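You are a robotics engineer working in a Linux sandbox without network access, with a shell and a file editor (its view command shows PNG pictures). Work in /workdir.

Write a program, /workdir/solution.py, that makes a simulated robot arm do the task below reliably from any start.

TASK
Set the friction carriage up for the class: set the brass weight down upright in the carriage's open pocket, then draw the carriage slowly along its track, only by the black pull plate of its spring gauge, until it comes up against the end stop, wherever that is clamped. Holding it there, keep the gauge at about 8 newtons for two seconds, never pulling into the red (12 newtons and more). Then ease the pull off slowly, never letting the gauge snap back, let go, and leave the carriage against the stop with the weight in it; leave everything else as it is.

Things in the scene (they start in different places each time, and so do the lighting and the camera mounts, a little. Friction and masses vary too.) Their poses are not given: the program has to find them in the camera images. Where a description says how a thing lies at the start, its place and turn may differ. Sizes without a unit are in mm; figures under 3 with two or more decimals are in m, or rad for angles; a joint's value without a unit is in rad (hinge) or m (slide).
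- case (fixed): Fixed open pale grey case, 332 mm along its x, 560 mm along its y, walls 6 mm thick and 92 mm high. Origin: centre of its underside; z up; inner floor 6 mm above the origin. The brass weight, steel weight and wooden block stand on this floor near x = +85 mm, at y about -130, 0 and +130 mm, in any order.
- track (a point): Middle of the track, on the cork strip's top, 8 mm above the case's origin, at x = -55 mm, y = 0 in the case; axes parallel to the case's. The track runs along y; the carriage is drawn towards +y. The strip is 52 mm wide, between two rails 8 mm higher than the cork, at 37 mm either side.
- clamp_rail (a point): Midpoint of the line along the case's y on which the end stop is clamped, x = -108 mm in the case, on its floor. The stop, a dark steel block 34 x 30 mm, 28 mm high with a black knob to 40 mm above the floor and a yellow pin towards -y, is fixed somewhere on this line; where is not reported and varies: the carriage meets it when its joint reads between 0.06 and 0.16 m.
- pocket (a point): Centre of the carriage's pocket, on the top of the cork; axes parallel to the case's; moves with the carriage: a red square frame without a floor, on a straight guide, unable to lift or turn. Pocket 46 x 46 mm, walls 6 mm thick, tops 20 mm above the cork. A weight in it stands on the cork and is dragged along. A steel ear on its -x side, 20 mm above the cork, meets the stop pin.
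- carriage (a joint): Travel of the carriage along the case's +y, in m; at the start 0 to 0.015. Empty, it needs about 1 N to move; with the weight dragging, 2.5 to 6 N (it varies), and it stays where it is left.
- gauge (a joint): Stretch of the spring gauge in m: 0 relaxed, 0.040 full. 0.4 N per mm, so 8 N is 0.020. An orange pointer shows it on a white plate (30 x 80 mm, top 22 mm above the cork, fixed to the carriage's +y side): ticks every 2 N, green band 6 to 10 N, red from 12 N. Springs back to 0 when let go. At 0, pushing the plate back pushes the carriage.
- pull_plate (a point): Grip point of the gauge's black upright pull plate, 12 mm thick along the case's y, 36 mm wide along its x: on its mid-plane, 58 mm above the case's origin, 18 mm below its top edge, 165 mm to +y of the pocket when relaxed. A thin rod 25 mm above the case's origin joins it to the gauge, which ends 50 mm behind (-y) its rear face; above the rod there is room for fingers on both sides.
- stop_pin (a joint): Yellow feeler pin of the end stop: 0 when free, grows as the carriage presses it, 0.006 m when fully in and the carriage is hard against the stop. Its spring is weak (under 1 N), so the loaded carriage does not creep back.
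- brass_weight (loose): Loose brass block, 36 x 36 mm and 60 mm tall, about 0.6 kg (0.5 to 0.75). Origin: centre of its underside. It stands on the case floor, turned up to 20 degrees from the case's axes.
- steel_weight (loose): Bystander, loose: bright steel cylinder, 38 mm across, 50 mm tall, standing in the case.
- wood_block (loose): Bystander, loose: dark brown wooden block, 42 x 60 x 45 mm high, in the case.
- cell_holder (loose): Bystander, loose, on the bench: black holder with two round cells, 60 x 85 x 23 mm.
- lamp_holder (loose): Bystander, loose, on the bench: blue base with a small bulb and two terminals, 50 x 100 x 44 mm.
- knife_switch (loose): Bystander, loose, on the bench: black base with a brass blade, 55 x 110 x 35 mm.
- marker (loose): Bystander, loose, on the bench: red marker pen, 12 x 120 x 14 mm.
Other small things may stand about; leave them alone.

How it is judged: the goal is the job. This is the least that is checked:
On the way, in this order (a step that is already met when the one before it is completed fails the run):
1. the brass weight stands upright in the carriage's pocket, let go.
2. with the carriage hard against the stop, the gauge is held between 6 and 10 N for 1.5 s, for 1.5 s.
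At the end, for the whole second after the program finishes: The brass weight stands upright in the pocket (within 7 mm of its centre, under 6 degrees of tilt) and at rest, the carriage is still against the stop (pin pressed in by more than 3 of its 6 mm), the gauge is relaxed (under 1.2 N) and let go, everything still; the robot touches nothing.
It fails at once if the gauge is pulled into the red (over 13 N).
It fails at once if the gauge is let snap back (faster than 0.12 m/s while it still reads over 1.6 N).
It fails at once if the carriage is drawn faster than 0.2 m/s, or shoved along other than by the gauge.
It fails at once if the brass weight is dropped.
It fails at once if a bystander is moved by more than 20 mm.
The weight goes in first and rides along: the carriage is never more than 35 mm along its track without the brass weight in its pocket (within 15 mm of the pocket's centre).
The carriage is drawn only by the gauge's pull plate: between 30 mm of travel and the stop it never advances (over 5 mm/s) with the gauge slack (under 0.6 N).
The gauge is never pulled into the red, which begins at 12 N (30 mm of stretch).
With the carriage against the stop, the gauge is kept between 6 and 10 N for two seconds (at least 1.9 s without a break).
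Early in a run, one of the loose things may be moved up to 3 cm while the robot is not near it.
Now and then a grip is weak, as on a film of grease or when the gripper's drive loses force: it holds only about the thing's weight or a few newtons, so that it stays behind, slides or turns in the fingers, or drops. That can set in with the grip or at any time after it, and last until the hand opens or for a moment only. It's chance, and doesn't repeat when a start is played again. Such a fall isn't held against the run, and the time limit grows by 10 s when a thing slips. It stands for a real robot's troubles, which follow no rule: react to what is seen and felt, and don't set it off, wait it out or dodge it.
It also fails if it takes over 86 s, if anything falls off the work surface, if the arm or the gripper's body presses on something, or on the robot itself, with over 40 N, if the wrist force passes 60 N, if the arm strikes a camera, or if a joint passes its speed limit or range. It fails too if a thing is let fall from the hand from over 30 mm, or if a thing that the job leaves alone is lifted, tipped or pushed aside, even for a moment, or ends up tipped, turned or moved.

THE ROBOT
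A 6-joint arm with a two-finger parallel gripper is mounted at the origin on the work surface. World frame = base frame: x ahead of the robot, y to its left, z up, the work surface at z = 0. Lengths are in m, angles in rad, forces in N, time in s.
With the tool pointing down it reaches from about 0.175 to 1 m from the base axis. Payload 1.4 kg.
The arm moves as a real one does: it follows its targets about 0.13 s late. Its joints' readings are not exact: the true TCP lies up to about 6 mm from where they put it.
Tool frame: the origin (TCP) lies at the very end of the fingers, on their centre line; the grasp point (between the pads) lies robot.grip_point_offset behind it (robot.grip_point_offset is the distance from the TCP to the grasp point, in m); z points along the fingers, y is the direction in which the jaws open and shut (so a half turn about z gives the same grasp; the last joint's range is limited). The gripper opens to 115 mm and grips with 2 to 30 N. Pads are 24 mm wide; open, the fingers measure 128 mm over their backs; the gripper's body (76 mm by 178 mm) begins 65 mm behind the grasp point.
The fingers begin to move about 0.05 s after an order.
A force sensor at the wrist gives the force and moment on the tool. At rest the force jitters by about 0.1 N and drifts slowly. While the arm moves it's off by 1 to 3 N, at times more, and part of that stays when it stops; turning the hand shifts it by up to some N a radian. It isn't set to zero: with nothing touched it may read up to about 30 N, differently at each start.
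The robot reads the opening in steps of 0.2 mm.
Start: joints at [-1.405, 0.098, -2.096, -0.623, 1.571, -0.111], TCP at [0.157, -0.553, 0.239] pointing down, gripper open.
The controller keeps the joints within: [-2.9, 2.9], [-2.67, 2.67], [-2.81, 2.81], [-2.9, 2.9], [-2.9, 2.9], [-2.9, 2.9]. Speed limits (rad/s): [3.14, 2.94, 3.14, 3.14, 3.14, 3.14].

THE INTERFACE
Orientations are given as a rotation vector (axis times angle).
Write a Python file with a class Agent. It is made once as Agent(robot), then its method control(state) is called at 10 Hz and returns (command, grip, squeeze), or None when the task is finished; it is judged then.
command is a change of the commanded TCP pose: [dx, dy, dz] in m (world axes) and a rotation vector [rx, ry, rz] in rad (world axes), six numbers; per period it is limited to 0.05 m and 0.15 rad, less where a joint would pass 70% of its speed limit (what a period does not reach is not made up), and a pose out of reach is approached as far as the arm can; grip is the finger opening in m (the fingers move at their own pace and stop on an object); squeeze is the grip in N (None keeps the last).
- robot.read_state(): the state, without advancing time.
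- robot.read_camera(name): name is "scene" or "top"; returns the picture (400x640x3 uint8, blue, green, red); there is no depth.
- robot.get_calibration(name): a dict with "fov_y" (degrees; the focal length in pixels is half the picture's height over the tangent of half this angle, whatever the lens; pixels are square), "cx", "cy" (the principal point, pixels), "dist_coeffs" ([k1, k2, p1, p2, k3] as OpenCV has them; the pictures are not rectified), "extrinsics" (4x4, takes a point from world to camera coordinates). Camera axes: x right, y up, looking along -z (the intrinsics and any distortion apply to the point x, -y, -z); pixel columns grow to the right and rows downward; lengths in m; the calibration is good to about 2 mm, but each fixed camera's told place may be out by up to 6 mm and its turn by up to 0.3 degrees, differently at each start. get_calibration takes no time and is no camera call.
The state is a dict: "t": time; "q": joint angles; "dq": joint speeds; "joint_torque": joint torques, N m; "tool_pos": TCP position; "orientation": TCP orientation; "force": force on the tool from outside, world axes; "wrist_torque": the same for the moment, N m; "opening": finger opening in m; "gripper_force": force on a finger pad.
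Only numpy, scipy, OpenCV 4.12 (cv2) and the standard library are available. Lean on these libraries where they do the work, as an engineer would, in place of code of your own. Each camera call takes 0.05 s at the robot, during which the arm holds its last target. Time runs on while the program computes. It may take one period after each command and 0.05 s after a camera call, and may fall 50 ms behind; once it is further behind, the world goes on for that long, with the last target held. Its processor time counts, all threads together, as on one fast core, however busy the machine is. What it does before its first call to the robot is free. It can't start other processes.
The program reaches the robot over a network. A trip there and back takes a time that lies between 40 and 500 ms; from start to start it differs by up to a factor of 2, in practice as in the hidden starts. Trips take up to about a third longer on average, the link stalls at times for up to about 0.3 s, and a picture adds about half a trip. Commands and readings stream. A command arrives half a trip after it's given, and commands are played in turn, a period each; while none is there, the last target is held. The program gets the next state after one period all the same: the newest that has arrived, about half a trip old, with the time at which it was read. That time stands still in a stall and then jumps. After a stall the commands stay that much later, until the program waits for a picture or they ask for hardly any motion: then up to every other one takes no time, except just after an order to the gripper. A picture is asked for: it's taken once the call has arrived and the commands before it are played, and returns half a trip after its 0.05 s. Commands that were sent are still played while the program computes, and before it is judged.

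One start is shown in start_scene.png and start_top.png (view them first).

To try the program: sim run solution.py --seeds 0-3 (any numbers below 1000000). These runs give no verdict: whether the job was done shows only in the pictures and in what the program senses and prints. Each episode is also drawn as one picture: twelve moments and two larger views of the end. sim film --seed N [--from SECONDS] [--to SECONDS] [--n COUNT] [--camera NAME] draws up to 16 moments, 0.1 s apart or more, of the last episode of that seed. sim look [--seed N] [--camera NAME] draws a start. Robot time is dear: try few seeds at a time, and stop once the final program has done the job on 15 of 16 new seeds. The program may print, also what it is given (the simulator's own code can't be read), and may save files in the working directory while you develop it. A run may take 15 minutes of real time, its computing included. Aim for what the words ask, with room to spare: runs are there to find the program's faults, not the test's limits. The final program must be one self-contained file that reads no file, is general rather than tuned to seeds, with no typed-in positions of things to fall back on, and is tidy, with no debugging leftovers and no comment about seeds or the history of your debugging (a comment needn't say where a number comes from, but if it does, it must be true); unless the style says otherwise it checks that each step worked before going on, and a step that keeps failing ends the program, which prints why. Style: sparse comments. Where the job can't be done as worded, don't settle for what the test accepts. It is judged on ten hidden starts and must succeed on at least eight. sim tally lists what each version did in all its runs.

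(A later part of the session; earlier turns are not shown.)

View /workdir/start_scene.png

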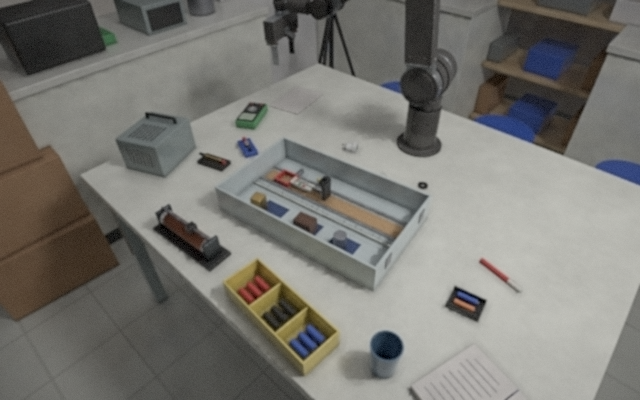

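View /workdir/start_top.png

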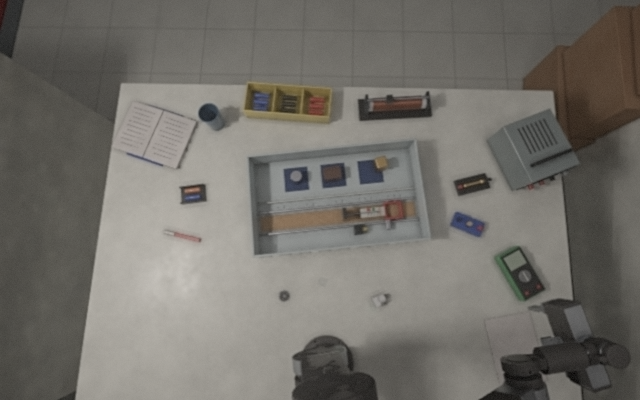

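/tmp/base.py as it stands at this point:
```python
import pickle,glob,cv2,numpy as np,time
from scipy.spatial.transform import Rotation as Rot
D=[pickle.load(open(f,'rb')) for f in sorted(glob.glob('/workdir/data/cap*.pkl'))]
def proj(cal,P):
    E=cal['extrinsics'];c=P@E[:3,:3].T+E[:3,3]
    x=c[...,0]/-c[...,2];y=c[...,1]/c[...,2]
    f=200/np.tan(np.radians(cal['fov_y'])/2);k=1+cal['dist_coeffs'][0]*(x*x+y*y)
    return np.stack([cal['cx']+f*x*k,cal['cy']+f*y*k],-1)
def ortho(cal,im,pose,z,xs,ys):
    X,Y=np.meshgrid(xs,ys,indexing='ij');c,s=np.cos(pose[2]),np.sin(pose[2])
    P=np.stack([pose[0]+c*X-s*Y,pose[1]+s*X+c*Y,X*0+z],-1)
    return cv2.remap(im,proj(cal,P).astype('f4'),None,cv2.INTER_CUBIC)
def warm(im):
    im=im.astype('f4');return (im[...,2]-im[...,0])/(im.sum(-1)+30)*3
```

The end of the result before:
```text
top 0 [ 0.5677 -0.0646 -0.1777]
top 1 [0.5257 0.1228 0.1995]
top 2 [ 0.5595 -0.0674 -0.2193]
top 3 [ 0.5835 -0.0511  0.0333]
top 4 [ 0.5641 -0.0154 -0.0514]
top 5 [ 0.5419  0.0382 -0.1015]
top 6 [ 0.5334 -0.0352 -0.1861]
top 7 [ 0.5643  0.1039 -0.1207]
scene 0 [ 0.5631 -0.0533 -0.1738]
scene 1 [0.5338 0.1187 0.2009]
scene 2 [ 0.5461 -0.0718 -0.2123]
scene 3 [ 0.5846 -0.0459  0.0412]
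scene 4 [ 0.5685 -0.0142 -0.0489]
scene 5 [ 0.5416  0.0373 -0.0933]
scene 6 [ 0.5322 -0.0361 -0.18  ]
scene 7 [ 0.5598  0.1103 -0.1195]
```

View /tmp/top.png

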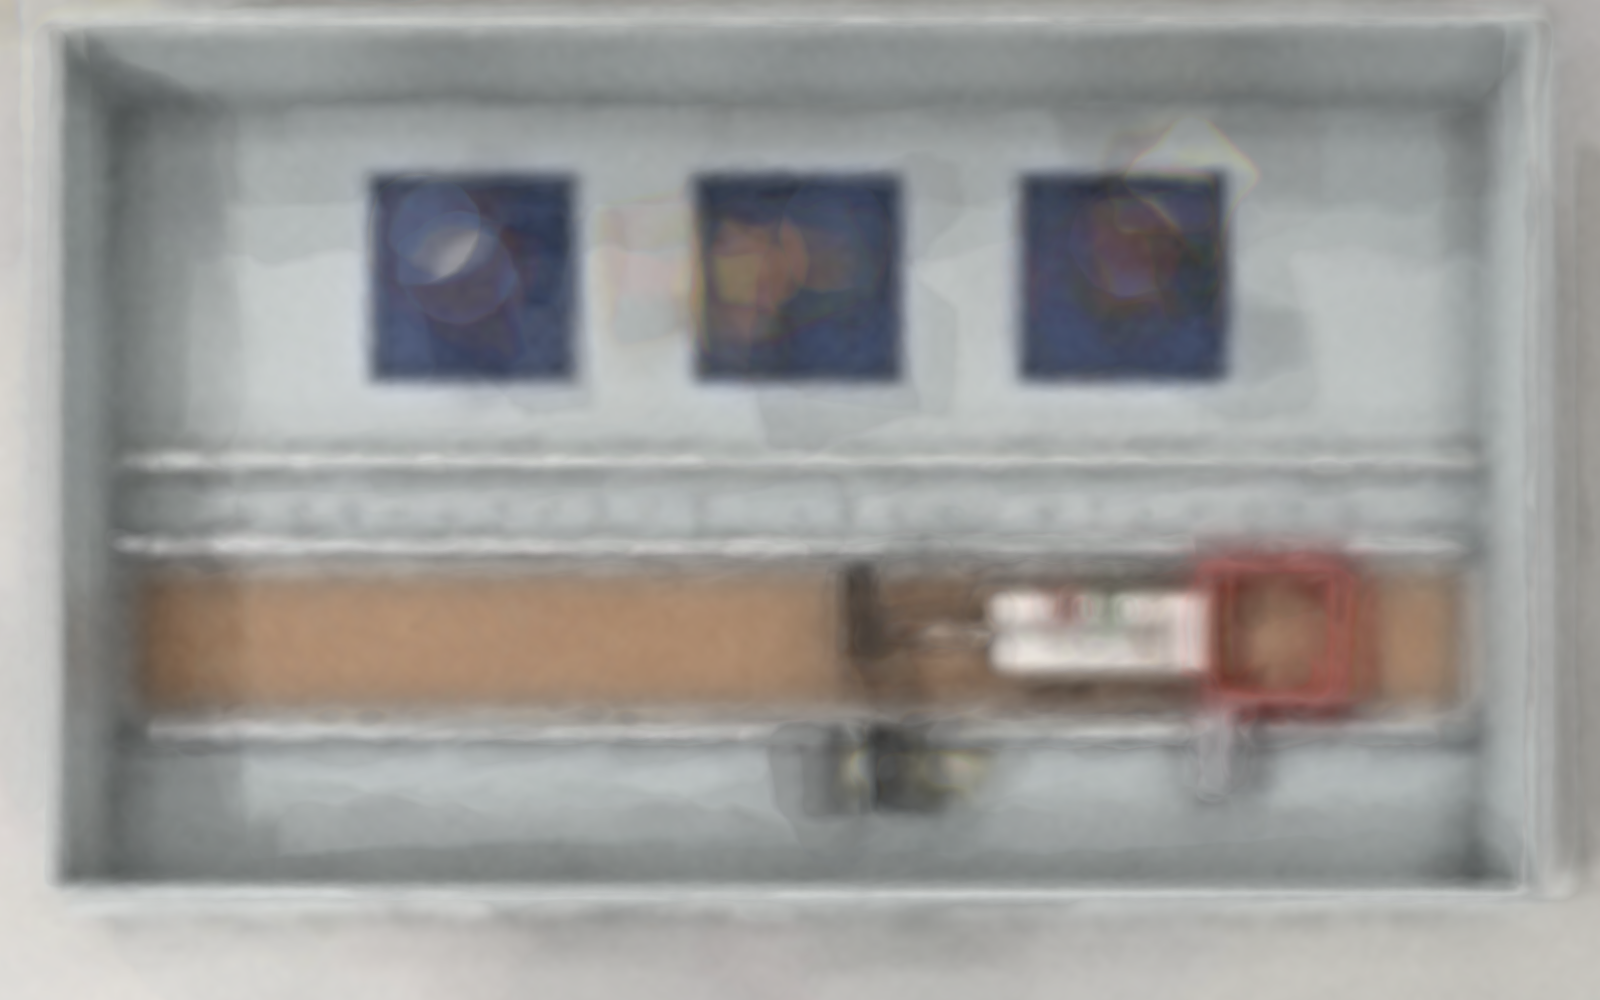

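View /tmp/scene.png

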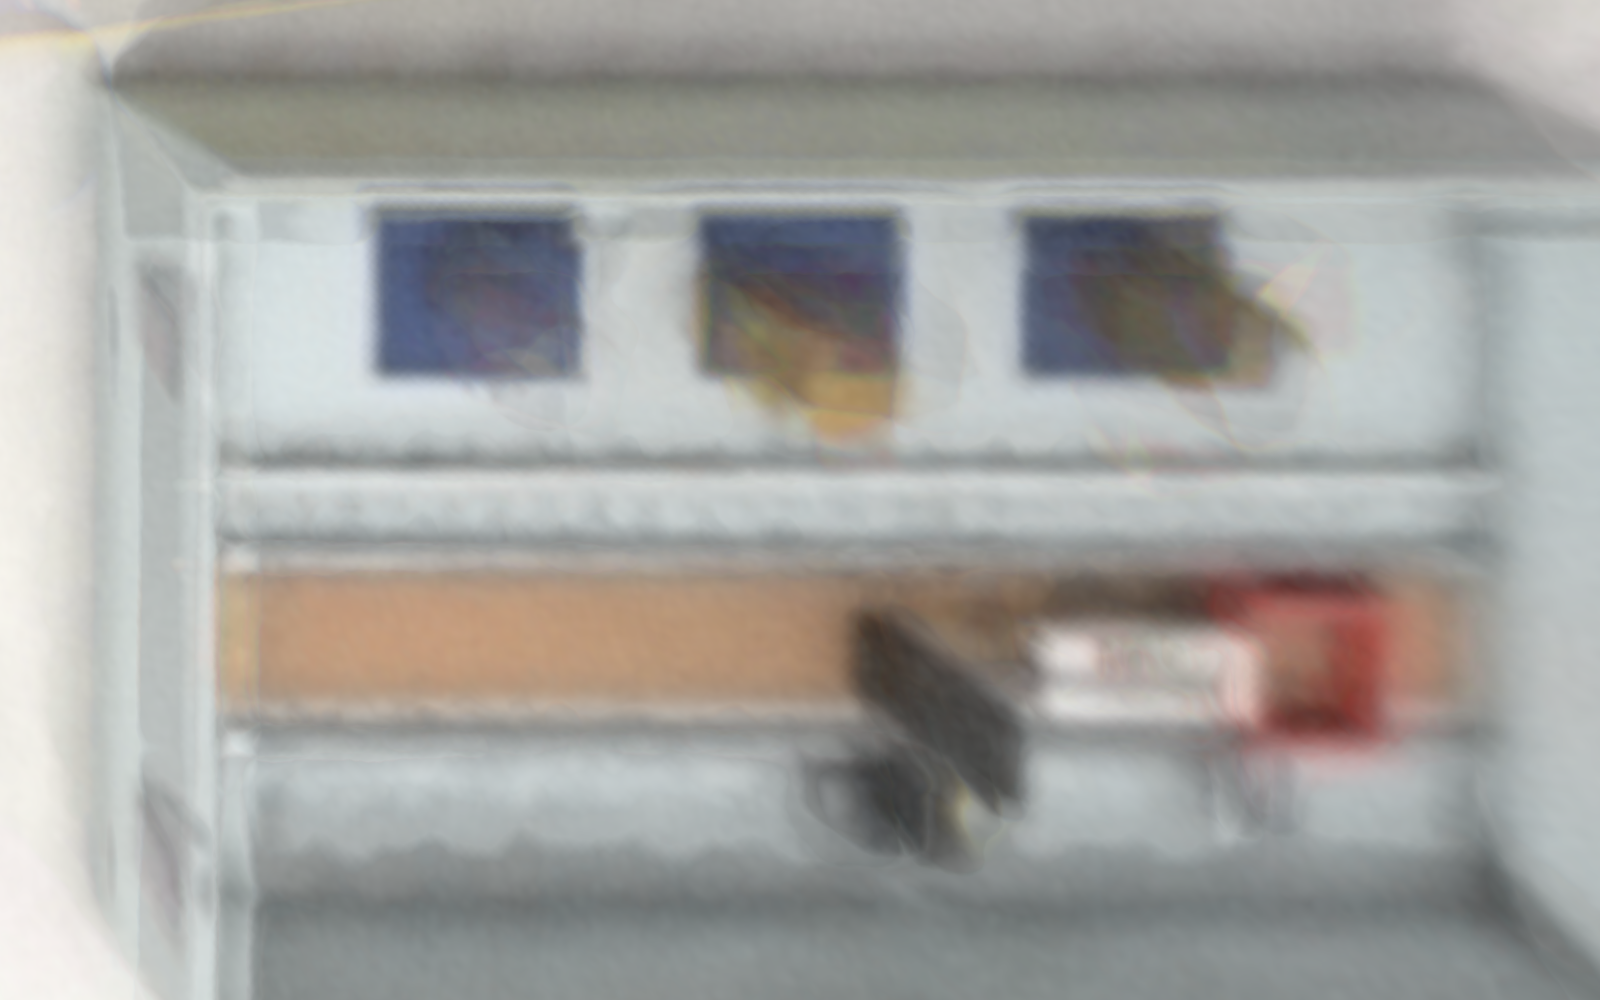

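```bash
cd /workdir; cat > exp1.py <<'E'
import numpy as np, pickle, time
from scipy.spatial.transform import Rotation as Rot
def down(yaw,tilt=0): return Rot.from_euler('z',yaw)*Rot.from_euler('y',tilt)*Rot.from_euler('x',np.pi)
class Agent:
    def __init__(s, robot):
        s.r=robot; s.g=s.run(); s.log=[]; s.shots=[]; s.grip=.115
    def control(s, st):
        s.st=st; s.log.append(st); return next(s.g,None)
    def move(s,p,R,T):
        p0,R0=s.p,s.R; n=int(T*10); w=(R*R0.inv()).as_rotvec(); u0=0
        for i in range(1,n+1):
            u=.5-.5*np.cos(np.pi*i/n); yield np.r_[(np.array(p)-p0)*(u-u0),w*(u-u0)],s.grip,20; u0=u
        s.p,s.R=np.array(p),R
        for i in range(8): yield np.zeros(6),s.grip,20
        im={n:s.r.read_camera(n) for n in('top','scene')}; st=s.r.read_state()
        s.shots.append((im,st)); print(st['t'],p,(st['tool_pos']-p).round(4),(Rot.from_rotvec(st['orientation'])*R.inv()).as_rotvec().round(4),st['force'].round(1),st['q'].round(2))
    def run(s):
        s.p=s.st['tool_pos'];s.R=Rot.from_rotvec(s.st['orientation'])
        s.shots.append(({n:s.r.read_camera(n) for n in('top','scene')},s.st))
        yield from s.move([.45,-.2,.2],down(0),2)
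        s.grip=.06
        yield from s.move([.62,-.0,.13],down(0),1.5)
        yield from s.move([.62,-.0,.13],down(0,-.6),1.2)
        yield from s.move([.62,-.0,.13],down(-1.57,0),2)
        s.grip=0
        yield from s.move([.5,.1,.13],down(0,0),2)
        yield from s.move([.5,-.2,.13],down(1.57,0),2)
        pickle.dump(dict(shots=s.shots,log=s.log,cal={n:s.r.get_calibration(n) for n in('top','scene')}),open('/workdir/data/exp1.pkl','wb'))
E
sim run exp1.py --seeds 3; python3 -c "
import pickle,cv2,numpy as np
d=pickle.load(open('data/exp1.pkl','rb'))
for n,(y0,y1,x0,x1) in dict(top=(90,330,220,460),scene=(50,290,200,440)).items():
    T=[cv2.resize(s[0][n][y0:y1,x0:x1],None,fx=2.8,fy=2.8,interpolation=cv2.INTER_CUBIC) for s in d['shots'][1:]]
    cv2.imwrite(f'/tmp/{n}.png',np.vstack([np.hstack(T[i:i+3]) for i in (0,3)]))
for s in d['log'][:100]: print(round(s['t'],2),s['tool_pos'].round(4),s['force'].round(1),round(s['opening'],4))
"
```

View /tmp/top.png

View /tmp/scene.png

```text
seed 3: ran (19.39 s)
  peaks (forces smoothed over 0.04 s; joint_speed as a share of its limit): {'wrist_N': 0.49, 'joint_speed': 0.53}
  printed:
    3.475 [0.45, -0.2, 0.2] [ 0.0001 -0.0008  0.0009] [-0.0002 -0.0019 -0.0001] [ 1.8  0.  -0.2] [-0.55 -0.02 -2.33 -0.74  1.57 -0.55]
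    6.15 [0.62, -0.0, 0.13] [ 0.0001 -0.0008  0.0009] [-0.0003 -0.0021 -0.0001] [ 1.8  0.5 -0.2] [-0.1   0.38 -2.06 -0.87  1.57 -0.1 ]
    8.5333 [0.62, -0.0, 0.13] [ 0.0002 -0.0008  0.0011] [-0.0003 -0.0023 -0.0001] [ 1.8  0.  -0.2] [-0.13  0.59 -2.29 -1.9   1.64 -0.11]
    11.7083 [0.62, -0.0, 0.13] [ 0.0001 -0.0008  0.0009] [-0.0019  0.0002 -0.    ] [2.5 0.1 0. ] [-0.1   0.38 -2.06 -0.87  1.57  1.47]
    14.875 [0.5, 0.1, 0.13] [ 0.0002 -0.0008  0.001 ] [-0.0002 -0.0023  0.    ] [ 1.5  0.2 -0.1] [ 0.07  0.18 -2.34 -0.95  1.57  0.07]
    18.05 [0.5, -0.2, 0.13] [ 0.0001 -0.0008  0.0009] [ 0.0019 -0.0004  0.    ] [ 1.5 -0.7  0.2] [-0.5   0.24 -2.27 -0.93  1.57 -2.07]
seed 3 drawn, picture: /workdir/pics/film_9_3.png
1 run
0.0 [ 0.157  -0.5524  0.2377] [2.6 0.1 0.5] 0.1151
0.42 [ 0.157  -0.5524  0.2377] [2.4 0.3 0.4] 0.1151
0.52 [ 0.1571 -0.5523  0.2378] [ 2.2 -0.4  0.3] 0.1151
0.61 [ 0.1586 -0.5509  0.238 ] [ 2.  -0.4  0.7] 0.1151
0.72 [ 0.1641 -0.5446  0.2373] [ 2.1 -0.1 -0.2] 0.1151
0.82 [ 0.1729 -0.5339  0.2361] [ 2.5  0.1 -0.4] 0.1151
0.92 [ 0.1849 -0.5196  0.2348] [ 2.   0.6 -0.3] 0.1151
1.02 [ 0.1997 -0.5019  0.2331] [ 2.2  0.5 -0.2] 0.1151
1.12 [ 0.217  -0.4812  0.231 ] [ 3.3  0.2 -0.9] 0.1151
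1.21 [ 0.2346 -0.4599  0.2288] [ 2.1 -0.5  0. ] 0.1151
1.32 [ 0.2573 -0.4326  0.2259] [ 1.9 -0.   0.5] 0.1151
1.42 [ 0.2794 -0.4059  0.2232] [2.7 0.  0.3] 0.1151
1.52 [ 0.302  -0.3785  0.2203] [ 1.4 -0.6 -0.7] 0.1151
1.61 [ 0.3229 -0.3533  0.2177] [ 1.4 -0.4  1.5] 0.1151
1.72 [ 0.347  -0.3242  0.2147] [ 3.  -0.1  1.3] 0.1151
1.82 [ 0.3681 -0.2987  0.2126] [ 2.2  0.1 -0. ] 0.1151
1.92 [ 0.3876 -0.2749  0.2102] [ 2.3 -0.5 -0.8] 0.1151
2.02 [ 0.4046 -0.2532  0.2072] [1.6 1.2 0.6] 0.1151
2.12 [ 0.4196 -0.235   0.2051] [ 1.2 -0.2  0.6] 0.1151
2.22 [ 0.4319 -0.2203  0.2035] [1.8 0.5 0.3] 0.1151
2.31 [ 0.4403 -0.2101  0.2024] [ 2.3  0.2 -0.4] 0.1151
2.42 [ 0.4468 -0.2032  0.2015] [ 1.9 -0.2  0.6] 0.1151
2.52 [ 0.4493 -0.201   0.2011] [ 1.6 -0.1 -0. ] 0.1151
2.62 [ 0.4497 -0.2008  0.2009] [1.6 0.  0.1] 0.1151
2.72 [ 0.4497 -0.2009  0.201 ] [1.3 0.2 0. ] 0.1151
2.81 [ 0.4498 -0.2009  0.2011] [ 1.7 -0.   0. ] 0.1151
2.92 [ 0.4499 -0.201   0.201 ] [ 1.6  0.1 -0.2] 0.1151
3.02 [ 0.45   -0.201   0.2009] [ 1.5 -0.4 -0.1] 0.1151
3.12 [ 0.45   -0.201   0.2009] [ 1.8  0.1 -0. ] 0.1151
3.58 [ 0.4501 -0.2008  0.2009] [ 1.4 -0.1 -0.2] 0.1151
3.68 [ 0.4504 -0.2004  0.2008] [ 1.6 -0.5  0.2] 0.1106
3.78 [ 0.4525 -0.1981  0.2003] [ 1.4 -0.5  0.6] 0.0964
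3.88 [ 0.4578 -0.1921  0.1983] [ 1.3 -0.1  0.3] 0.0809
3.98 [ 0.4665 -0.1819  0.1946] [ 1.3 -0.9  0.5] 0.0653
4.08 [ 0.4781 -0.1682  0.1896] [ 1.  -0.   0.5] 0.0607
4.18 [ 0.4921 -0.1516  0.1837] [ 1.9  0.1 -0.9] 0.06
4.28 [ 0.508  -0.1327  0.177 ] [ 1.7 -0.1  0.4] 0.06
4.38 [ 0.5251 -0.1125  0.1698] [ 1.  -0.6  0.1] 0.06
4.48 [ 0.5427 -0.0917  0.1623] [1.6 0.5 0.5] 0.06
4.58 [ 0.5599 -0.0712  0.1549] [1.8 0.2 0.8] 0.06
4.68 [ 0.5761 -0.0519  0.148 ] [ 1.9 -0.1  0.2] 0.06
4.78 [ 0.5905 -0.0348  0.1418] [ 1.8 -0.5  0.1] 0.06
4.88 [ 0.6025 -0.0205  0.1366] [ 1.6  0.7 -0.2] 0.06
4.98 [ 0.6115 -0.0101  0.1331] [ 1.4  0.5 -0.6] 0.06
5.08 [ 0.6168 -0.0041  0.1313] [ 2.9 -0.2 -0. ] 0.06
5.18 [ 0.6194 -0.0013  0.1308] [ 1.8  0.3 -0.4] 0.06
5.28 [ 0.6197 -0.0011  0.1309] [ 1.7  0.2 -0.6] 0.06
5.38 [ 0.6197 -0.0011  0.1309] [ 1.7  0.2 -0.2] 0.06
5.48 [ 0.6198 -0.0011  0.131 ] [ 1.6  0.  -0.1] 0.06
5.58 [ 0.62   -0.0011  0.1311] [ 1.8  0.3 -0.2] 0.06
5.68 [ 0.6201 -0.0011  0.1312] [ 1.8  0.2 -0.2] 0.06
5.78 [ 0.6202 -0.001   0.1313] [ 2.   0.1 -0.1] 0.06
6.25 [ 0.6201 -0.0008  0.1309] [1.6 0.  0.1] 0.06
6.35 [ 0.6207 -0.0008  0.1314] [ 1.7  0.8 -0.4] 0.06
6.45 [ 0.6218 -0.0007  0.1321] [ 1.7 -0.   0.4] 0.06
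6.55 [ 6.219e-01 -2.000e-04  1.323e-01] [ 1.5  0.2 -0. ] 0.06
6.65 [6.219e-01 1.000e-04 1.324e-01] [1.9 0.6 0.2] 0.06
6.75 [6.218e-01 1.000e-04 1.324e-01] [2.1 0.5 0.3] 0.06
6.85 [6.216e-01 2.000e-04 1.324e-01] [ 1.3  0.1 -0.4] 0.06
6.95 [6.213e-01 2.000e-04 1.322e-01] [ 1.4  0.2 -0.3] 0.06
7.05 [6.210e-01 2.000e-04 1.318e-01] [2.  0.  0.1] 0.06
7.15 [6.206e-01 2.000e-04 1.312e-01] [ 2.2  0.2 -0.8] 0.06
7.24 [6.203e-01 2.000e-04 1.305e-01] [ 2.2 -0.1 -0.5] 0.06
7.32 [6.201e-01 2.000e-04 1.299e-01] [ 1.1  0.1 -0.4] 0.06
7.45 [6.198e-01 1.000e-04 1.289e-01] [ 1.3  0.2 -0.2] 0.06
7.55 [6.198e-01 1.000e-04 1.288e-01] [ 1.8 -0.  -0.8] 0.06
7.65 [ 6.201e-01 -1.000e-04  1.300e-01] [ 1.7 -0.2 -0.1] 0.06
7.75 [ 6.204e-01 -4.000e-04  1.308e-01] [ 1.8  0.1 -0.2] 0.06
7.85 [ 6.204e-01 -6.000e-04  1.312e-01] [ 1.8  0.  -0.2] 0.06
7.95 [ 0.6203 -0.0007  0.1312] [ 1.5  0.1 -0.2] 0.06
8.05 [ 0.6202 -0.0007  0.1311] [ 1.8  0.  -0.2] 0.06
8.15 [ 0.6202 -0.0008  0.1311] [ 1.8  0.  -0.2] 0.06
8.63 [ 0.6202 -0.0008  0.1311] [ 1.7  0.3 -0.7] 0.06
8.72 [ 0.6202 -0.0008  0.1311] [ 1.9  0.2 -0.2] 0.06
8.83 [ 0.6198 -0.0016  0.1301] [1.4 0.1 0.1] 0.06
8.93 [ 0.6192 -0.0017  0.1293] [ 1.9  0.  -0.2] 0.06
9.03 [ 0.6191 -0.0017  0.1293] [ 2.1  0.2 -0.3] 0.06
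9.13 [ 0.6192 -0.0016  0.1293] [ 1.9 -0.1 -0.6] 0.06
9.22 [ 0.6192 -0.0015  0.1293] [ 1.8  0.3 -0.2] 0.06
9.33 [ 0.6191 -0.0014  0.1292] [ 1.4 -0.4 -0.2] 0.06
9.43 [ 0.6192 -0.0013  0.1293] [1.2 0.4 0.2] 0.06
9.53 [ 0.6192 -0.0012  0.1294] [1.7 0.1 0.7] 0.06
9.63 [ 0.6193 -0.0011  0.1296] [1.7 0.4 0.2] 0.06
9.73 [ 0.6194 -0.001   0.1299] [ 2.3 -0.3  0.2] 0.06
9.83 [ 0.6195 -0.001   0.1302] [ 2.  -0.2  0.1] 0.06
9.93 [ 6.196e-01 -4.000e-04  1.304e-01] [ 1.8 -0.4  0.8] 0.06
10.03 [ 6.197e-01 -1.000e-04  1.305e-01] [ 2.2  0.8 -0.5] 0.06
10.13 [ 6.198e-01 -1.000e-04  1.306e-01] [ 2.  -0.1  0.5] 0.06
10.23 [ 6.198e-01 -2.000e-04  1.306e-01] [ 2.5 -1.   0. ] 0.06
10.33 [ 6.198e-01 -3.000e-04  1.306e-01] [ 2.3 -0.5  0. ] 0.06
10.43 [ 6.197e-01 -4.000e-04  1.305e-01] [ 1.7 -0.1 -0.2] 0.06
10.53 [ 6.197e-01 -5.000e-04  1.305e-01] [ 2.7 -0.   0.3] 0.06
10.63 [ 6.197e-01 -5.000e-04  1.304e-01] [ 2.3 -0.2 -0.2] 0.06
10.73 [ 6.198e-01 -6.000e-04  1.305e-01] [ 3.  -0.4 -0.4] 0.06
10.83 [ 6.197e-01 -6.000e-04  1.304e-01] [ 2.6 -0.1  0. ] 0.06
10.93 [ 6.197e-01 -6.000e-04  1.305e-01] [ 2.7 -0.3  0. ] 0.06
11.03 [ 6.198e-01 -6.000e-04  1.306e-01] [ 2.7 -0.3 -0. ] 0.06
11.13 [ 0.62   -0.0007  0.1307] [ 2.9 -0.2 -0.1] 0.06
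11.23 [ 0.6201 -0.0007  0.1308] [ 2.6 -0.6 -0. ] 0.06
11.33 [ 0.6201 -0.0008  0.1308] [ 2.8 -0.2 -0.1] 0.06
```

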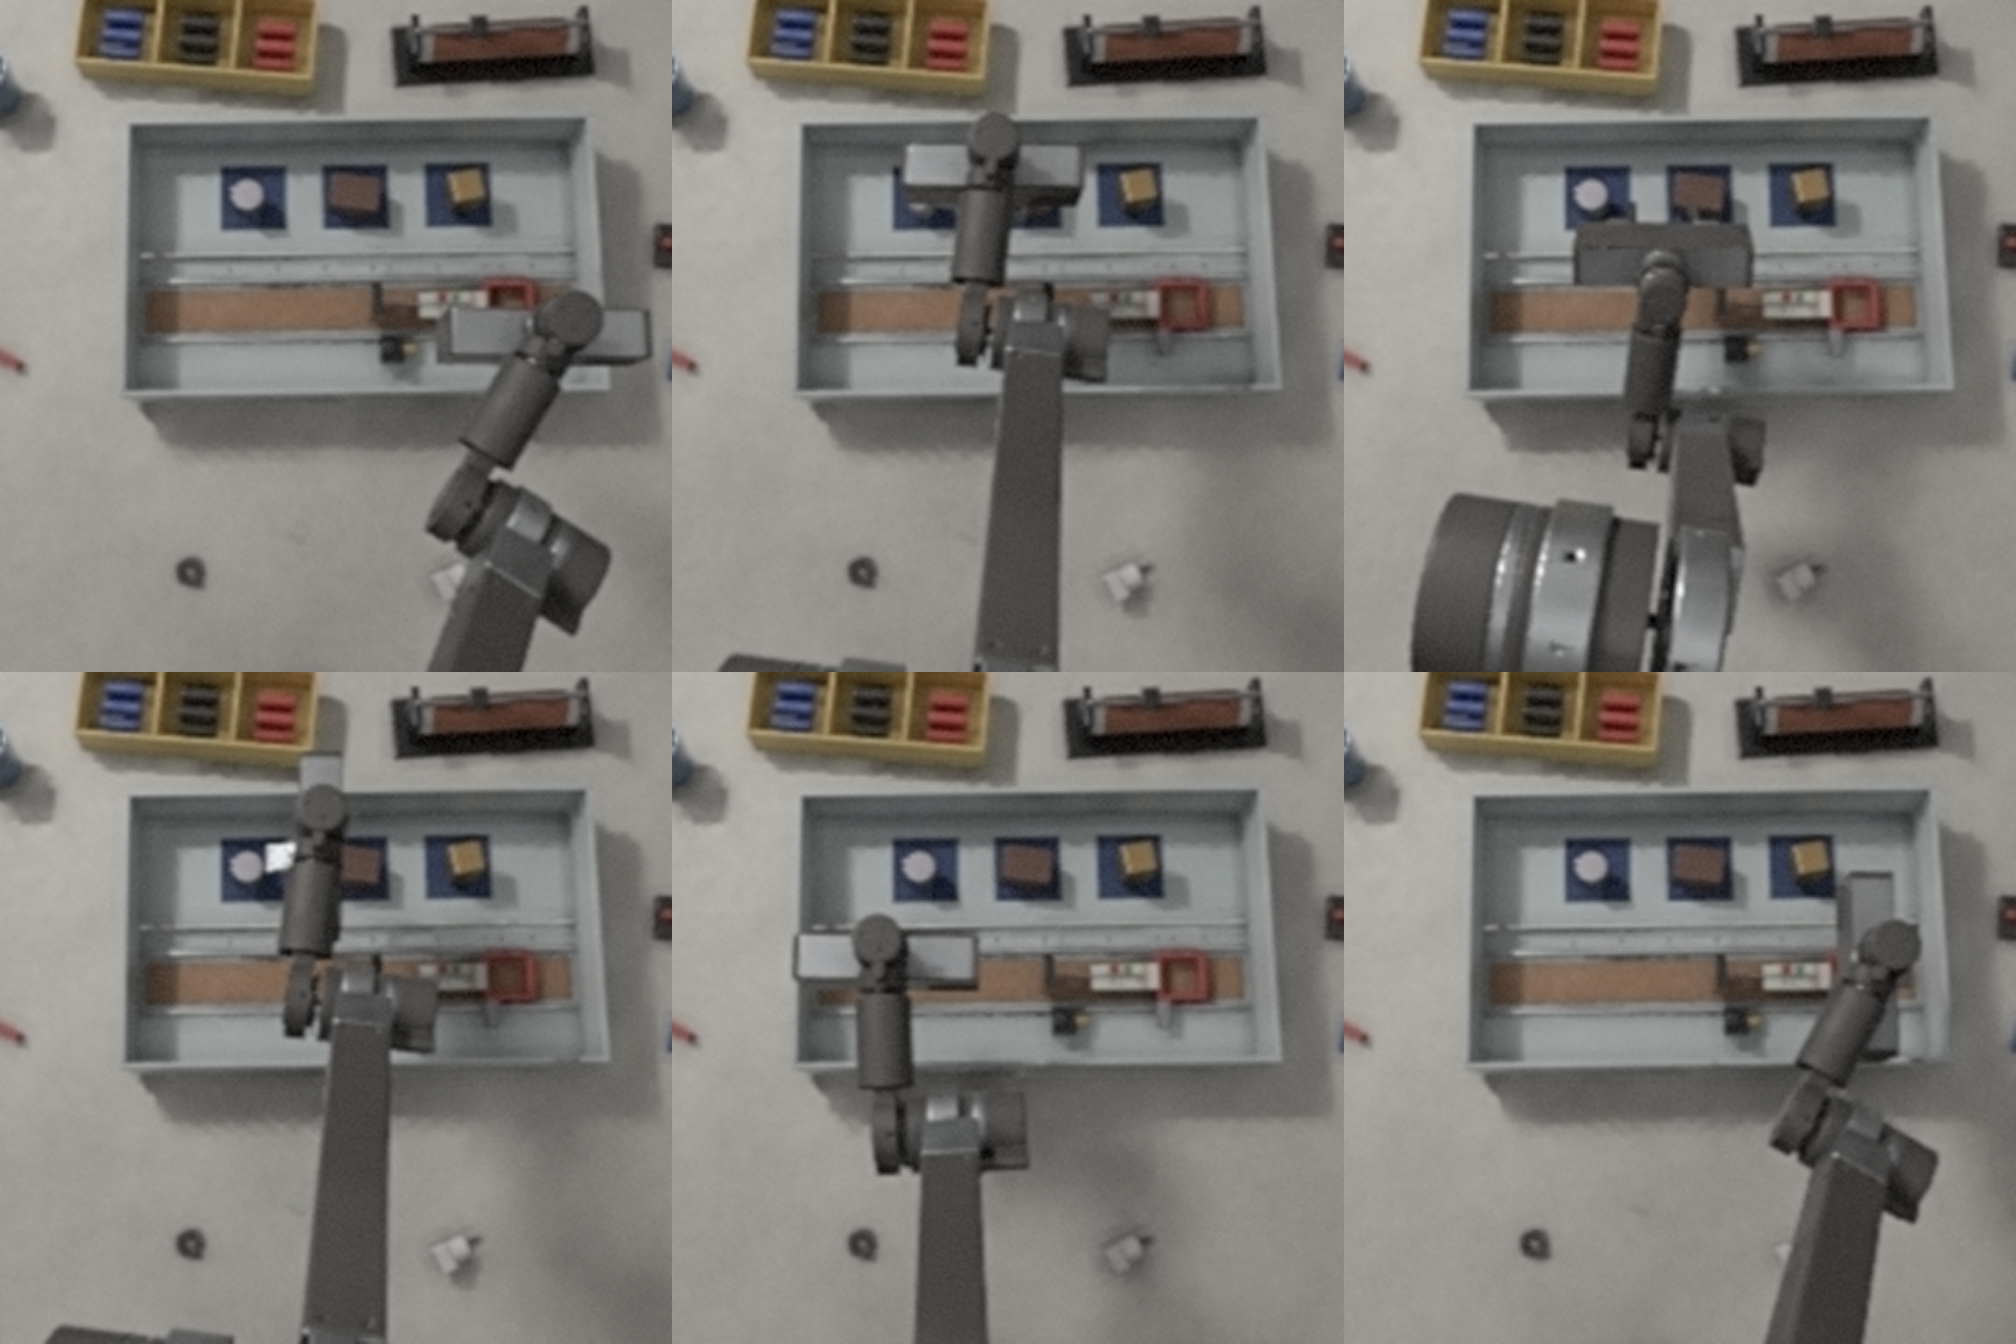

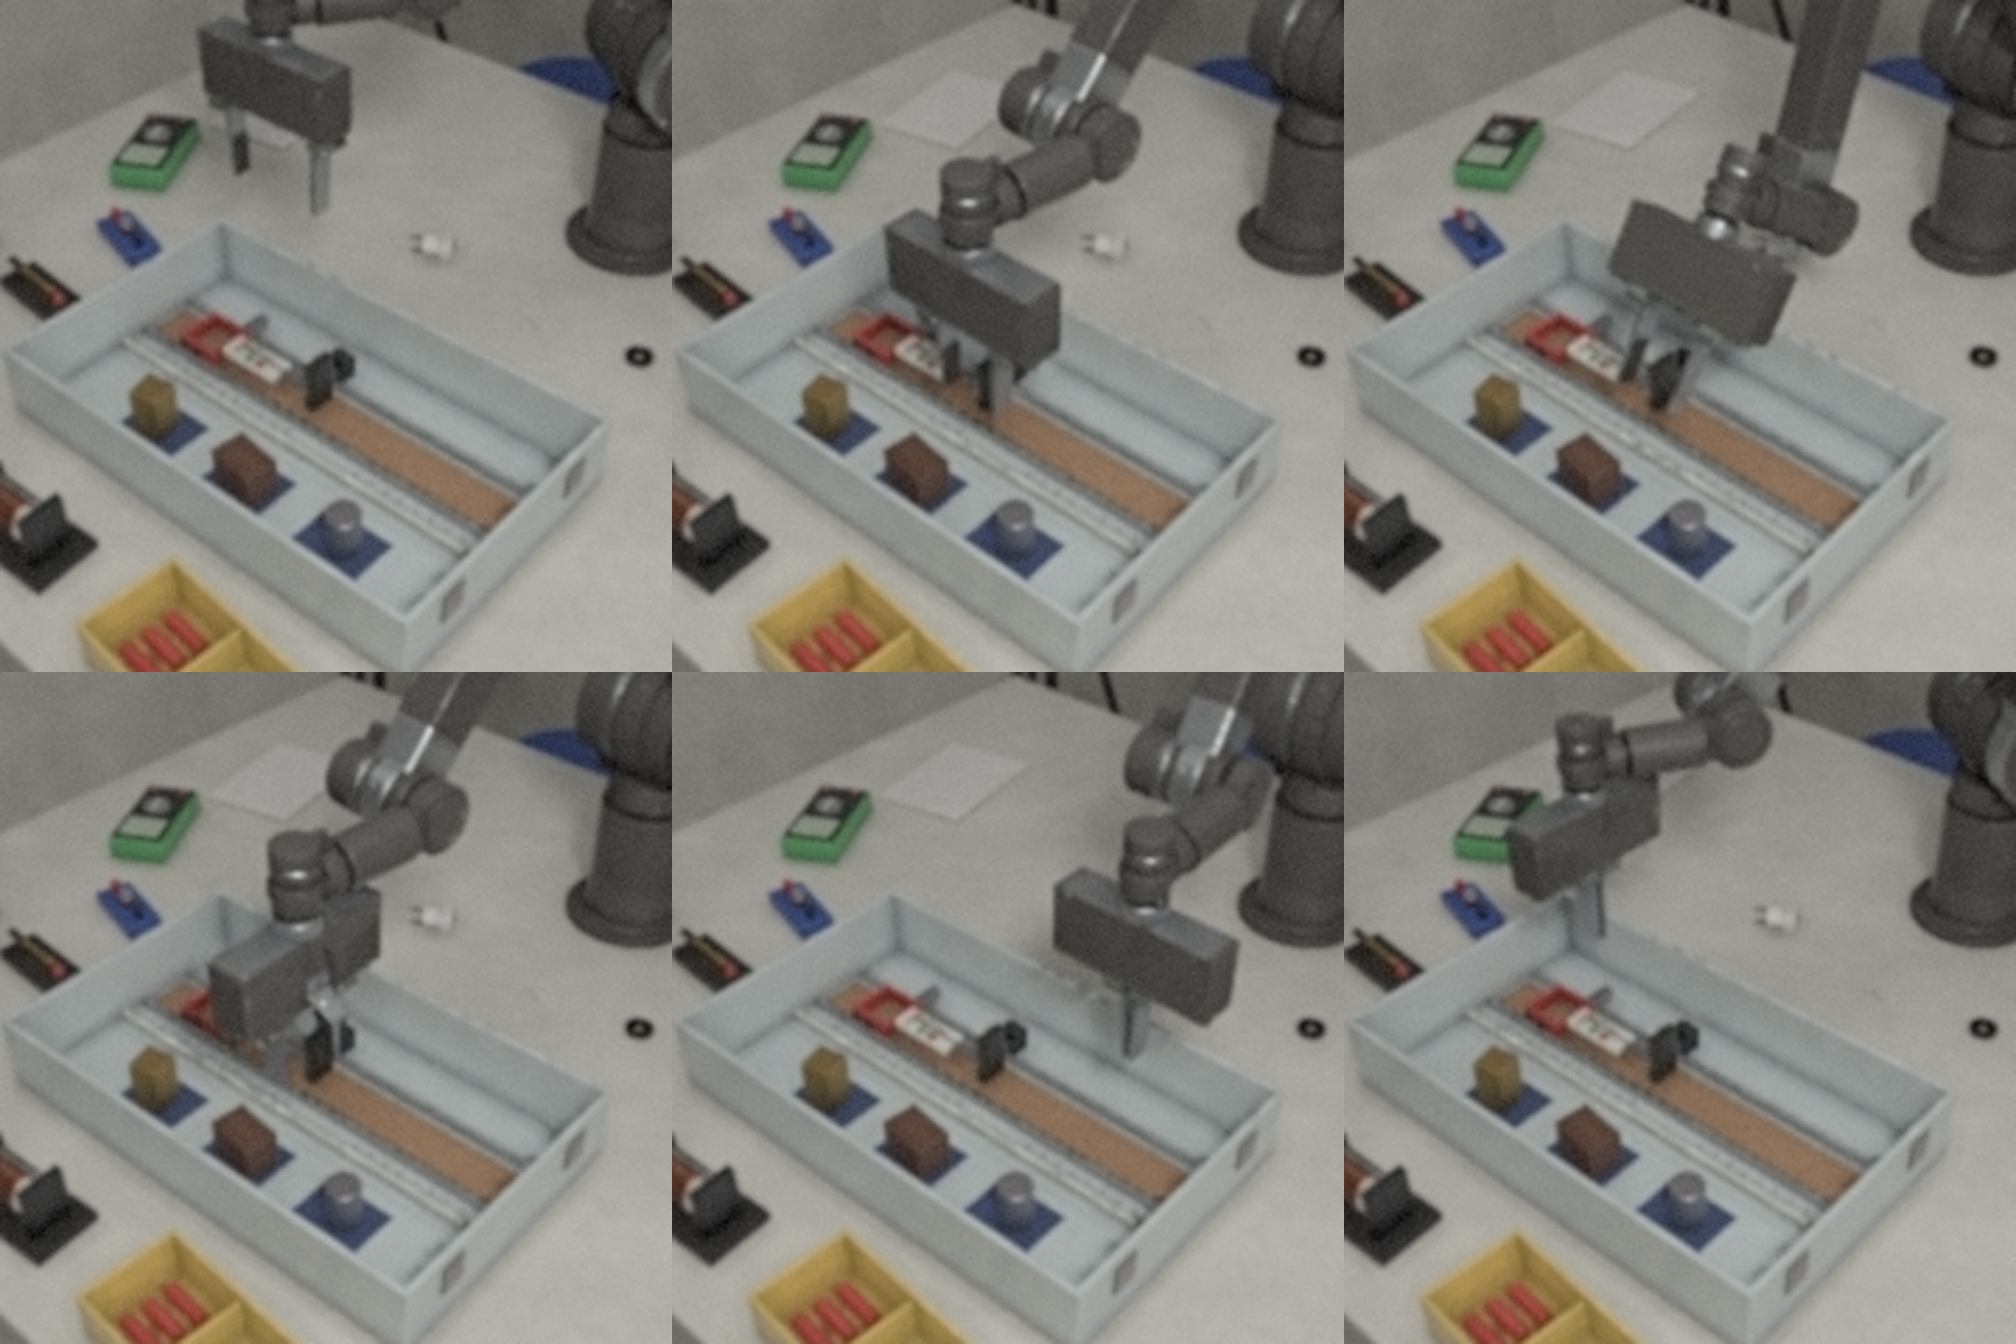

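```bash
cd /workdir; cat > vis.py <<'E'
import itertools

import cv2
import numpy as np
from scipy.optimize import least_squares
from scipy.spatial.transform import Rotation as Rot

# Geometry in the case's frame, m.
FLOOR, CORK, RIM = 0.006, 0.008, 0.092
INNER = np.array([0.160, 0.274])
TRACK_X, STOP_X = -0.055, -0.108
MAT_X, MAT_HALF, MAT_YS = 0.088, 0.042, (-0.13, 0.0, 0.13)
POCKET_TOP, SCALE_TOP = 0.028, 0.030
WEIGHT_HALF = np.array([0.018, 0.018, 0.030])
BODY_HALF, BODY_CENTRE = np.array([0.021, 0.089, 0.035]), np.array([0, 0, -0.125])

CORNERS = np.array(list(itertools.product((-1, 1), repeat=3)), float)


def turn(yaw):
    return Rot.from_rotvec([0, 0, yaw])


def rigid(rotation, position):
    T = np.eye(4)
    T[:3, :3], T[:3, 3] = rotation.as_matrix(), position
    return T


def apply(T, points):
    return points @ T[:3, :3].T + T[:3, 3]


def rectangle(x, y, z, half_x, half_y):
    return np.array([[x + a * half_x, y + b * half_y, z] for a, b in ((-1, -1), (1, -1), (1, 1), (-1, 1))])


def inside(X, Y, x, y, half_x, half_y):
    return ((abs(X - x) < half_x) & (abs(Y - y) < half_y)).astype(np.float32)


def grey(im):
    return im.mean(-1)


def warmth(im):
    return im[..., 2] - im[..., 0]


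def redness(im):
    return im[..., 2] - im[..., 1]


def yellowness(im):
    return 1.6 * im[..., 1] - im[..., 0] - 0.6 * im[..., 2]


class Camera:
    def __init__(self, calibration, extrinsics=None):
        self.calibration = calibration
        self.E = np.array(calibration["extrinsics"]) if extrinsics is None else extrinsics
        self.focal = 200 / np.tan(np.radians(calibration["fov_y"]) / 2)

    def moved(self, frame, error=np.zeros(6)):
        """This camera, its mount corrected by `error`, looking at points given in `frame`."""
        return Camera(self.calibration, rigid(Rot.from_rotvec(error[3:]), error[:3]) @ self.E @ frame)

    @property
    def position(self):
        return np.linalg.inv(self.E)[:3, 3]

    def project(self, points):
        c = apply(self.E, points)
        x, y = -c[..., 0] / c[..., 2], c[..., 1] / c[..., 2]
        k1, k2, p1, p2, k3 = self.calibration["dist_coeffs"]
        r2 = x * x + y * y
        radial = 1 + r2 * (k1 + r2 * (k2 + r2 * k3))
        u = x * radial + 2 * p1 * x * y + p2 * (r2 + 2 * x * x)
        v = y * radial + 2 * p2 * x * y + p1 * (r2 + 2 * y * y)
        return np.stack([u, v], -1) * self.focal + (self.calibration["cx"], self.calibration["cy"])

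    def plan(self, image, xs, ys, z):
        """The picture resampled on a horizontal plane, indexed [x, y]."""
        X, Y = np.meshgrid(xs, ys, indexing="ij")
        return sample(image, self.project(np.stack([X, Y, np.full_like(X, z)], -1)))

    def over_walls(self, points):
        ray = self.position - points
        at_rim = points[:, :2] + ray[:, :2] * ((RIM - points[:, 2]) / ray[:, 2])[:, None]
        return (points[:, 2] > RIM) | (abs(at_rim) < INNER - 0.007).all(1)

    def silhouette(self, corners):
        return cv2.convexHull(self.project(corners).astype(np.float32), returnPoints=False)[:, 0]


def sample(image, pixels):
    return cv2.remap(image, pixels.astype(np.float32), None, cv2.INTER_CUBIC, borderMode=cv2.BORDER_REPLICATE)


def outline(polygon, spacing=0.004, margin=0.004):
    """Points along a convex polygon's sides, their directions, and its centre."""
    points, along = [], []
    for a, b in zip(polygon, np.roll(polygon, -1, 0)):
        length = np.linalg.norm(b - a)
        s = np.linspace(margin, length - margin, max(2, int(length / spacing)))
        points.append(a + np.outer(s / length, b - a))
        along.append(np.tile((b - a) / length, (len(s), 1)))
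    points = np.vstack(points)
    return np.stack([points, np.vstack(along), np.broadcast_to(polygon.mean(0), points.shape)], 1)


def find_edges(camera, feature, marks, reach, contrast):
    """Seeks, across each outline mark, where `feature` falls most steeply outwards.

    Returns the marks' points, the pixels found and the normals, for those that have such an edge.
    """
    points, along, centre = marks.transpose(1, 0, 2)
    pixel = camera.project(points)
    tangent = camera.project(points + 0.001 * along) - pixel
    normal = tangent[:, ::-1] * (1, -1) / np.linalg.norm(tangent, axis=1)[:, None]
    normal *= np.sign(((pixel - camera.project(centre)) * normal).sum(1))[:, None]
    steps = np.arange(-reach - 0.75, reach + 0.76, 0.25)
    profile = sample(feature, pixel[:, None] + steps[:, None] * normal[:, None])
    fall = profile[:, :-6] - profile[:, 6:]
    best = fall.argmax(1)
    good = (fall.max(1) > contrast) & (best > 0) & (best < fall.shape[1] - 1)
    return points[good], (pixel + steps[3 + best, None] * normal)[good], normal[good]


def fit(start, spread, views, reaches):
    """Fits a model's edges to pictures; returns its parameters and the share of marks that agree.

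    `views` lists (camera_of, marks_of, feature, contrast): for given parameters, the camera that
    looks at the model's own frame and the outline marks it can see. `spread` is the prior about `start`.
    """
    start, spread = np.array(start, float), np.array(spread, float)
    x = start
    for reach in reaches:
        found, total = [], 0
        for camera_of, marks_of, feature, contrast in views:
            camera = camera_of(x)
            marks = marks_of(camera, x)
            total += len(marks)
            if len(marks):
                found.append((camera_of, *find_edges(camera, feature, marks, reach, contrast)))

        def misses(p):
            return np.concatenate([[]] + [((camera_of(p).project(points) - pixels) * normals).sum(1)
                                          for camera_of, points, pixels, normals in found])

        x = least_squares(lambda p: np.r_[misses(p), 0.5 * (p - start) / spread], x, x_scale=spread,
                          loss="cauchy", f_scale=reach / 4, max_nfev=6).x
    return x, (abs(misses(x)) < 0.8).sum() / max(total, 1)


def locate_case(cameras, pictures):
    """The case's pose in the world, and both cameras, corrected, in the case's frame."""
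    step = 0.008
    xs, ys = np.arange(-0.1, 1.3, step), np.arange(-0.9, 0.9, step)
    top = pictures["top"]
    plan = cameras["top"].plan(np.clip(warmth(top) / (grey(top) + 10), -0.4, 0.4), xs, ys, CORK)
    A, B = np.meshgrid(*[np.arange(-35, 36) * step] * 2, indexing="ij")
    candidates = []
    for yaw in np.radians(np.arange(-60, 61, 3)):
        X, Y = np.cos(yaw) * A + np.sin(yaw) * B, np.cos(yaw) * B - np.sin(yaw) * A
        template = inside(X, Y, TRACK_X, 0, 0.026, 0.26) - sum(inside(X, Y, MAT_X, y, MAT_HALF, MAT_HALF) for y in MAT_YS)
        _, score, _, (j, i) = cv2.minMaxLoc(cv2.matchTemplate(plan, template, cv2.TM_CCORR))
        candidates.append((score, xs[i + 35], ys[j + 35], yaw))
    mats = np.vstack([outline(rectangle(MAT_X, y, FLOOR, MAT_HALF, MAT_HALF), 0.006, 0.008) for y in MAT_YS])
    cork = outline(rectangle(TRACK_X, 0.13, CORK, 0.026, 0.11), 0.006)
    cork = cork[abs(cork[:, 1, 1]) > 0.5]

    def frame(p):
        return rigid(turn(p[2]), [p[0], p[1], 0])

    def corrected(name, p):
        return cameras[name].moved(frame(p), p[3:9] if name == "top" else p[9:])

    views = [(lambda p, name=name: corrected(name, p),
              lambda camera, p, marks=marks: marks[camera.over_walls(marks[:, 0])], feature, contrast)
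             for name, im in pictures.items()
             for marks, feature, contrast in ((mats, -im[..., 2], 14), (cork, warmth(im), 6))]
    spread = [0.05, 0.05, 0.2] + ([0.003] * 3 + [0.0025] * 3) * 2
    p, agreement = fit(np.r_[max(candidates)[1:], np.zeros(12)], spread, views, (6, 4, 2, 1.5))
    return frame(p), {name: corrected(name, p) for name in cameras}, agreement
E
cat > /tmp/t1.py <<'E'
import sys;sys.path[:0]=['/tmp','/workdir']
from base import D,time,pickle
import vis
from vis import *
acc={'top':[],'scene':[]};res=[]
for d in D:
    cams={n:Camera(c) for n,c in d['cal'].items()};pics={n:d['im'][n][0].astype('f4') for n in cams}
    t=time.process_time();T,C,a=locate_case(cams,pics);t=time.process_time()-t
    T2,C2,a2=locate_case(cams,{n:d['im'][n][1].astype('f4') for n in cams})
    print(T[:2,3].round(4),np.arctan2(T[1,0],T[0,0]).round(4),round(a,2),round(t,2),((T2-T)[:2,3]*1e3).round(2))
    res.append((T,C))
    # residuals per edge
    for n in C:
        im=pics[n];row=[]
        for poly,f,c in [(rectangle(MAT_X,y,FLOOR,MAT_HALF,MAT_HALF),-im[...,2],14) for y in MAT_YS]+[(rectangle(TRACK_X,.13,CORK,.026,.11),warmth(im),6)]:
            m=outline(poly);
            for dirn in ([1,0,0],[0,1,0],[-1,0,0],[0,-1,0]):
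                mm=m[m[:,1]@dirn>.5];mm=mm[C[n].over_walls(mm[:,0])]
                if len(mm)<3: row.append(np.nan);continue
                P,px,nn=find_edges(C[n],f,mm,2,c);row.append(np.median(((px-C[n].project(P))*nn).sum(1)) if len(P)>3 else np.nan)
        acc[n].append(row)
for n in acc: print(n,np.nanmedian(acc[n],0).reshape(4,4).round(2),np.nanstd(acc[n],0).reshape(4,4).round(2),sep='\n')
pickle.dump(res,open('/tmp/res.pkl','wb'))
for n in acc:
    ims=[C[n].plan(np.mean(d['im'][n],0).astype('f4'),np.arange(.2,-.2,-.0004),np.arange(.32,-.32,-.0004),RIM) for d,(T,C) in zip(D,res)]
    m=np.clip(np.mean(ims,0)*1.4,0,255).astype('u1')
    for hx,hy in((.16,.274),(.166,.28)): cv2.rectangle(m,(int(800-hy/.0004),int(500-hx/.0004)),(int(800+hy/.0004),int(500+hx/.0004)),(0,0,255))
    cv2.imwrite(f'/tmp/{n}.png',m)
E
OMP_NUM_THREADS=1 python3 /tmp/t1.py 2>&1 | grep -v -i warn
```

View /tmp/top.png

```text
  for n in acc: print(n,np.nanmedian(acc[n],0).reshape(4,4).round(2),np.nanstd(acc[n],0).reshape(4,4).round(2),sep='\n')
  var = nanvar(a, axis=axis, dtype=dtype, out=out, ddof=ddof,
[ 0.5535 -0.0623] -0.1758 0.86 0.18 [0.2  0.04]
[0.5249 0.1095] 0.1966 0.91 0.13 [-0.39  0.01]
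[ 0.5603 -0.0674] -0.2116 0.83 0.13 [0.78 0.3 ]
[ 0.585 -0.051] 0.0395 0.89 0.19 [-0.47 -0.38]
[ 0.569  -0.0148] -0.0468 0.82 0.2 [-0.88  0.03]
[0.5441 0.037 ] -0.0927 0.91 0.21 [-0.35 -0.36]
[ 0.5349 -0.0338] -0.1852 0.85 0.19 [-0.58 -0.13]
[0.5656 0.1031] -0.1161 0.87 0.21 [-1.12  0.85]
top
[[-0.25  0.   -0.25  0.  ]
 [-0.25  0.   -0.25 -0.12]
 [-0.12  0.25 -0.25 -0.5 ]
 [  nan -0.5    nan  0.  ]]
[[0.25 0.12 0.08 0.12]
 [0.17 0.   0.22 0.12]
 [0.13 0.11 0.39 0.11]
 [ nan 0.08  nan 0.04]]
scene
[[-0.12   nan -0.12  0.  ]
 [-0.25   nan  0.   -0.06]
 [-0.19   nan  0.   -0.5 ]
 [  nan -0.25   nan  0.  ]]
[[0.12  nan 0.12 0.  ]
 [0.16  nan 0.18 0.34]
 [0.28  nan 0.12 0.23]
 [ nan 0.16  nan 0.12]]
```

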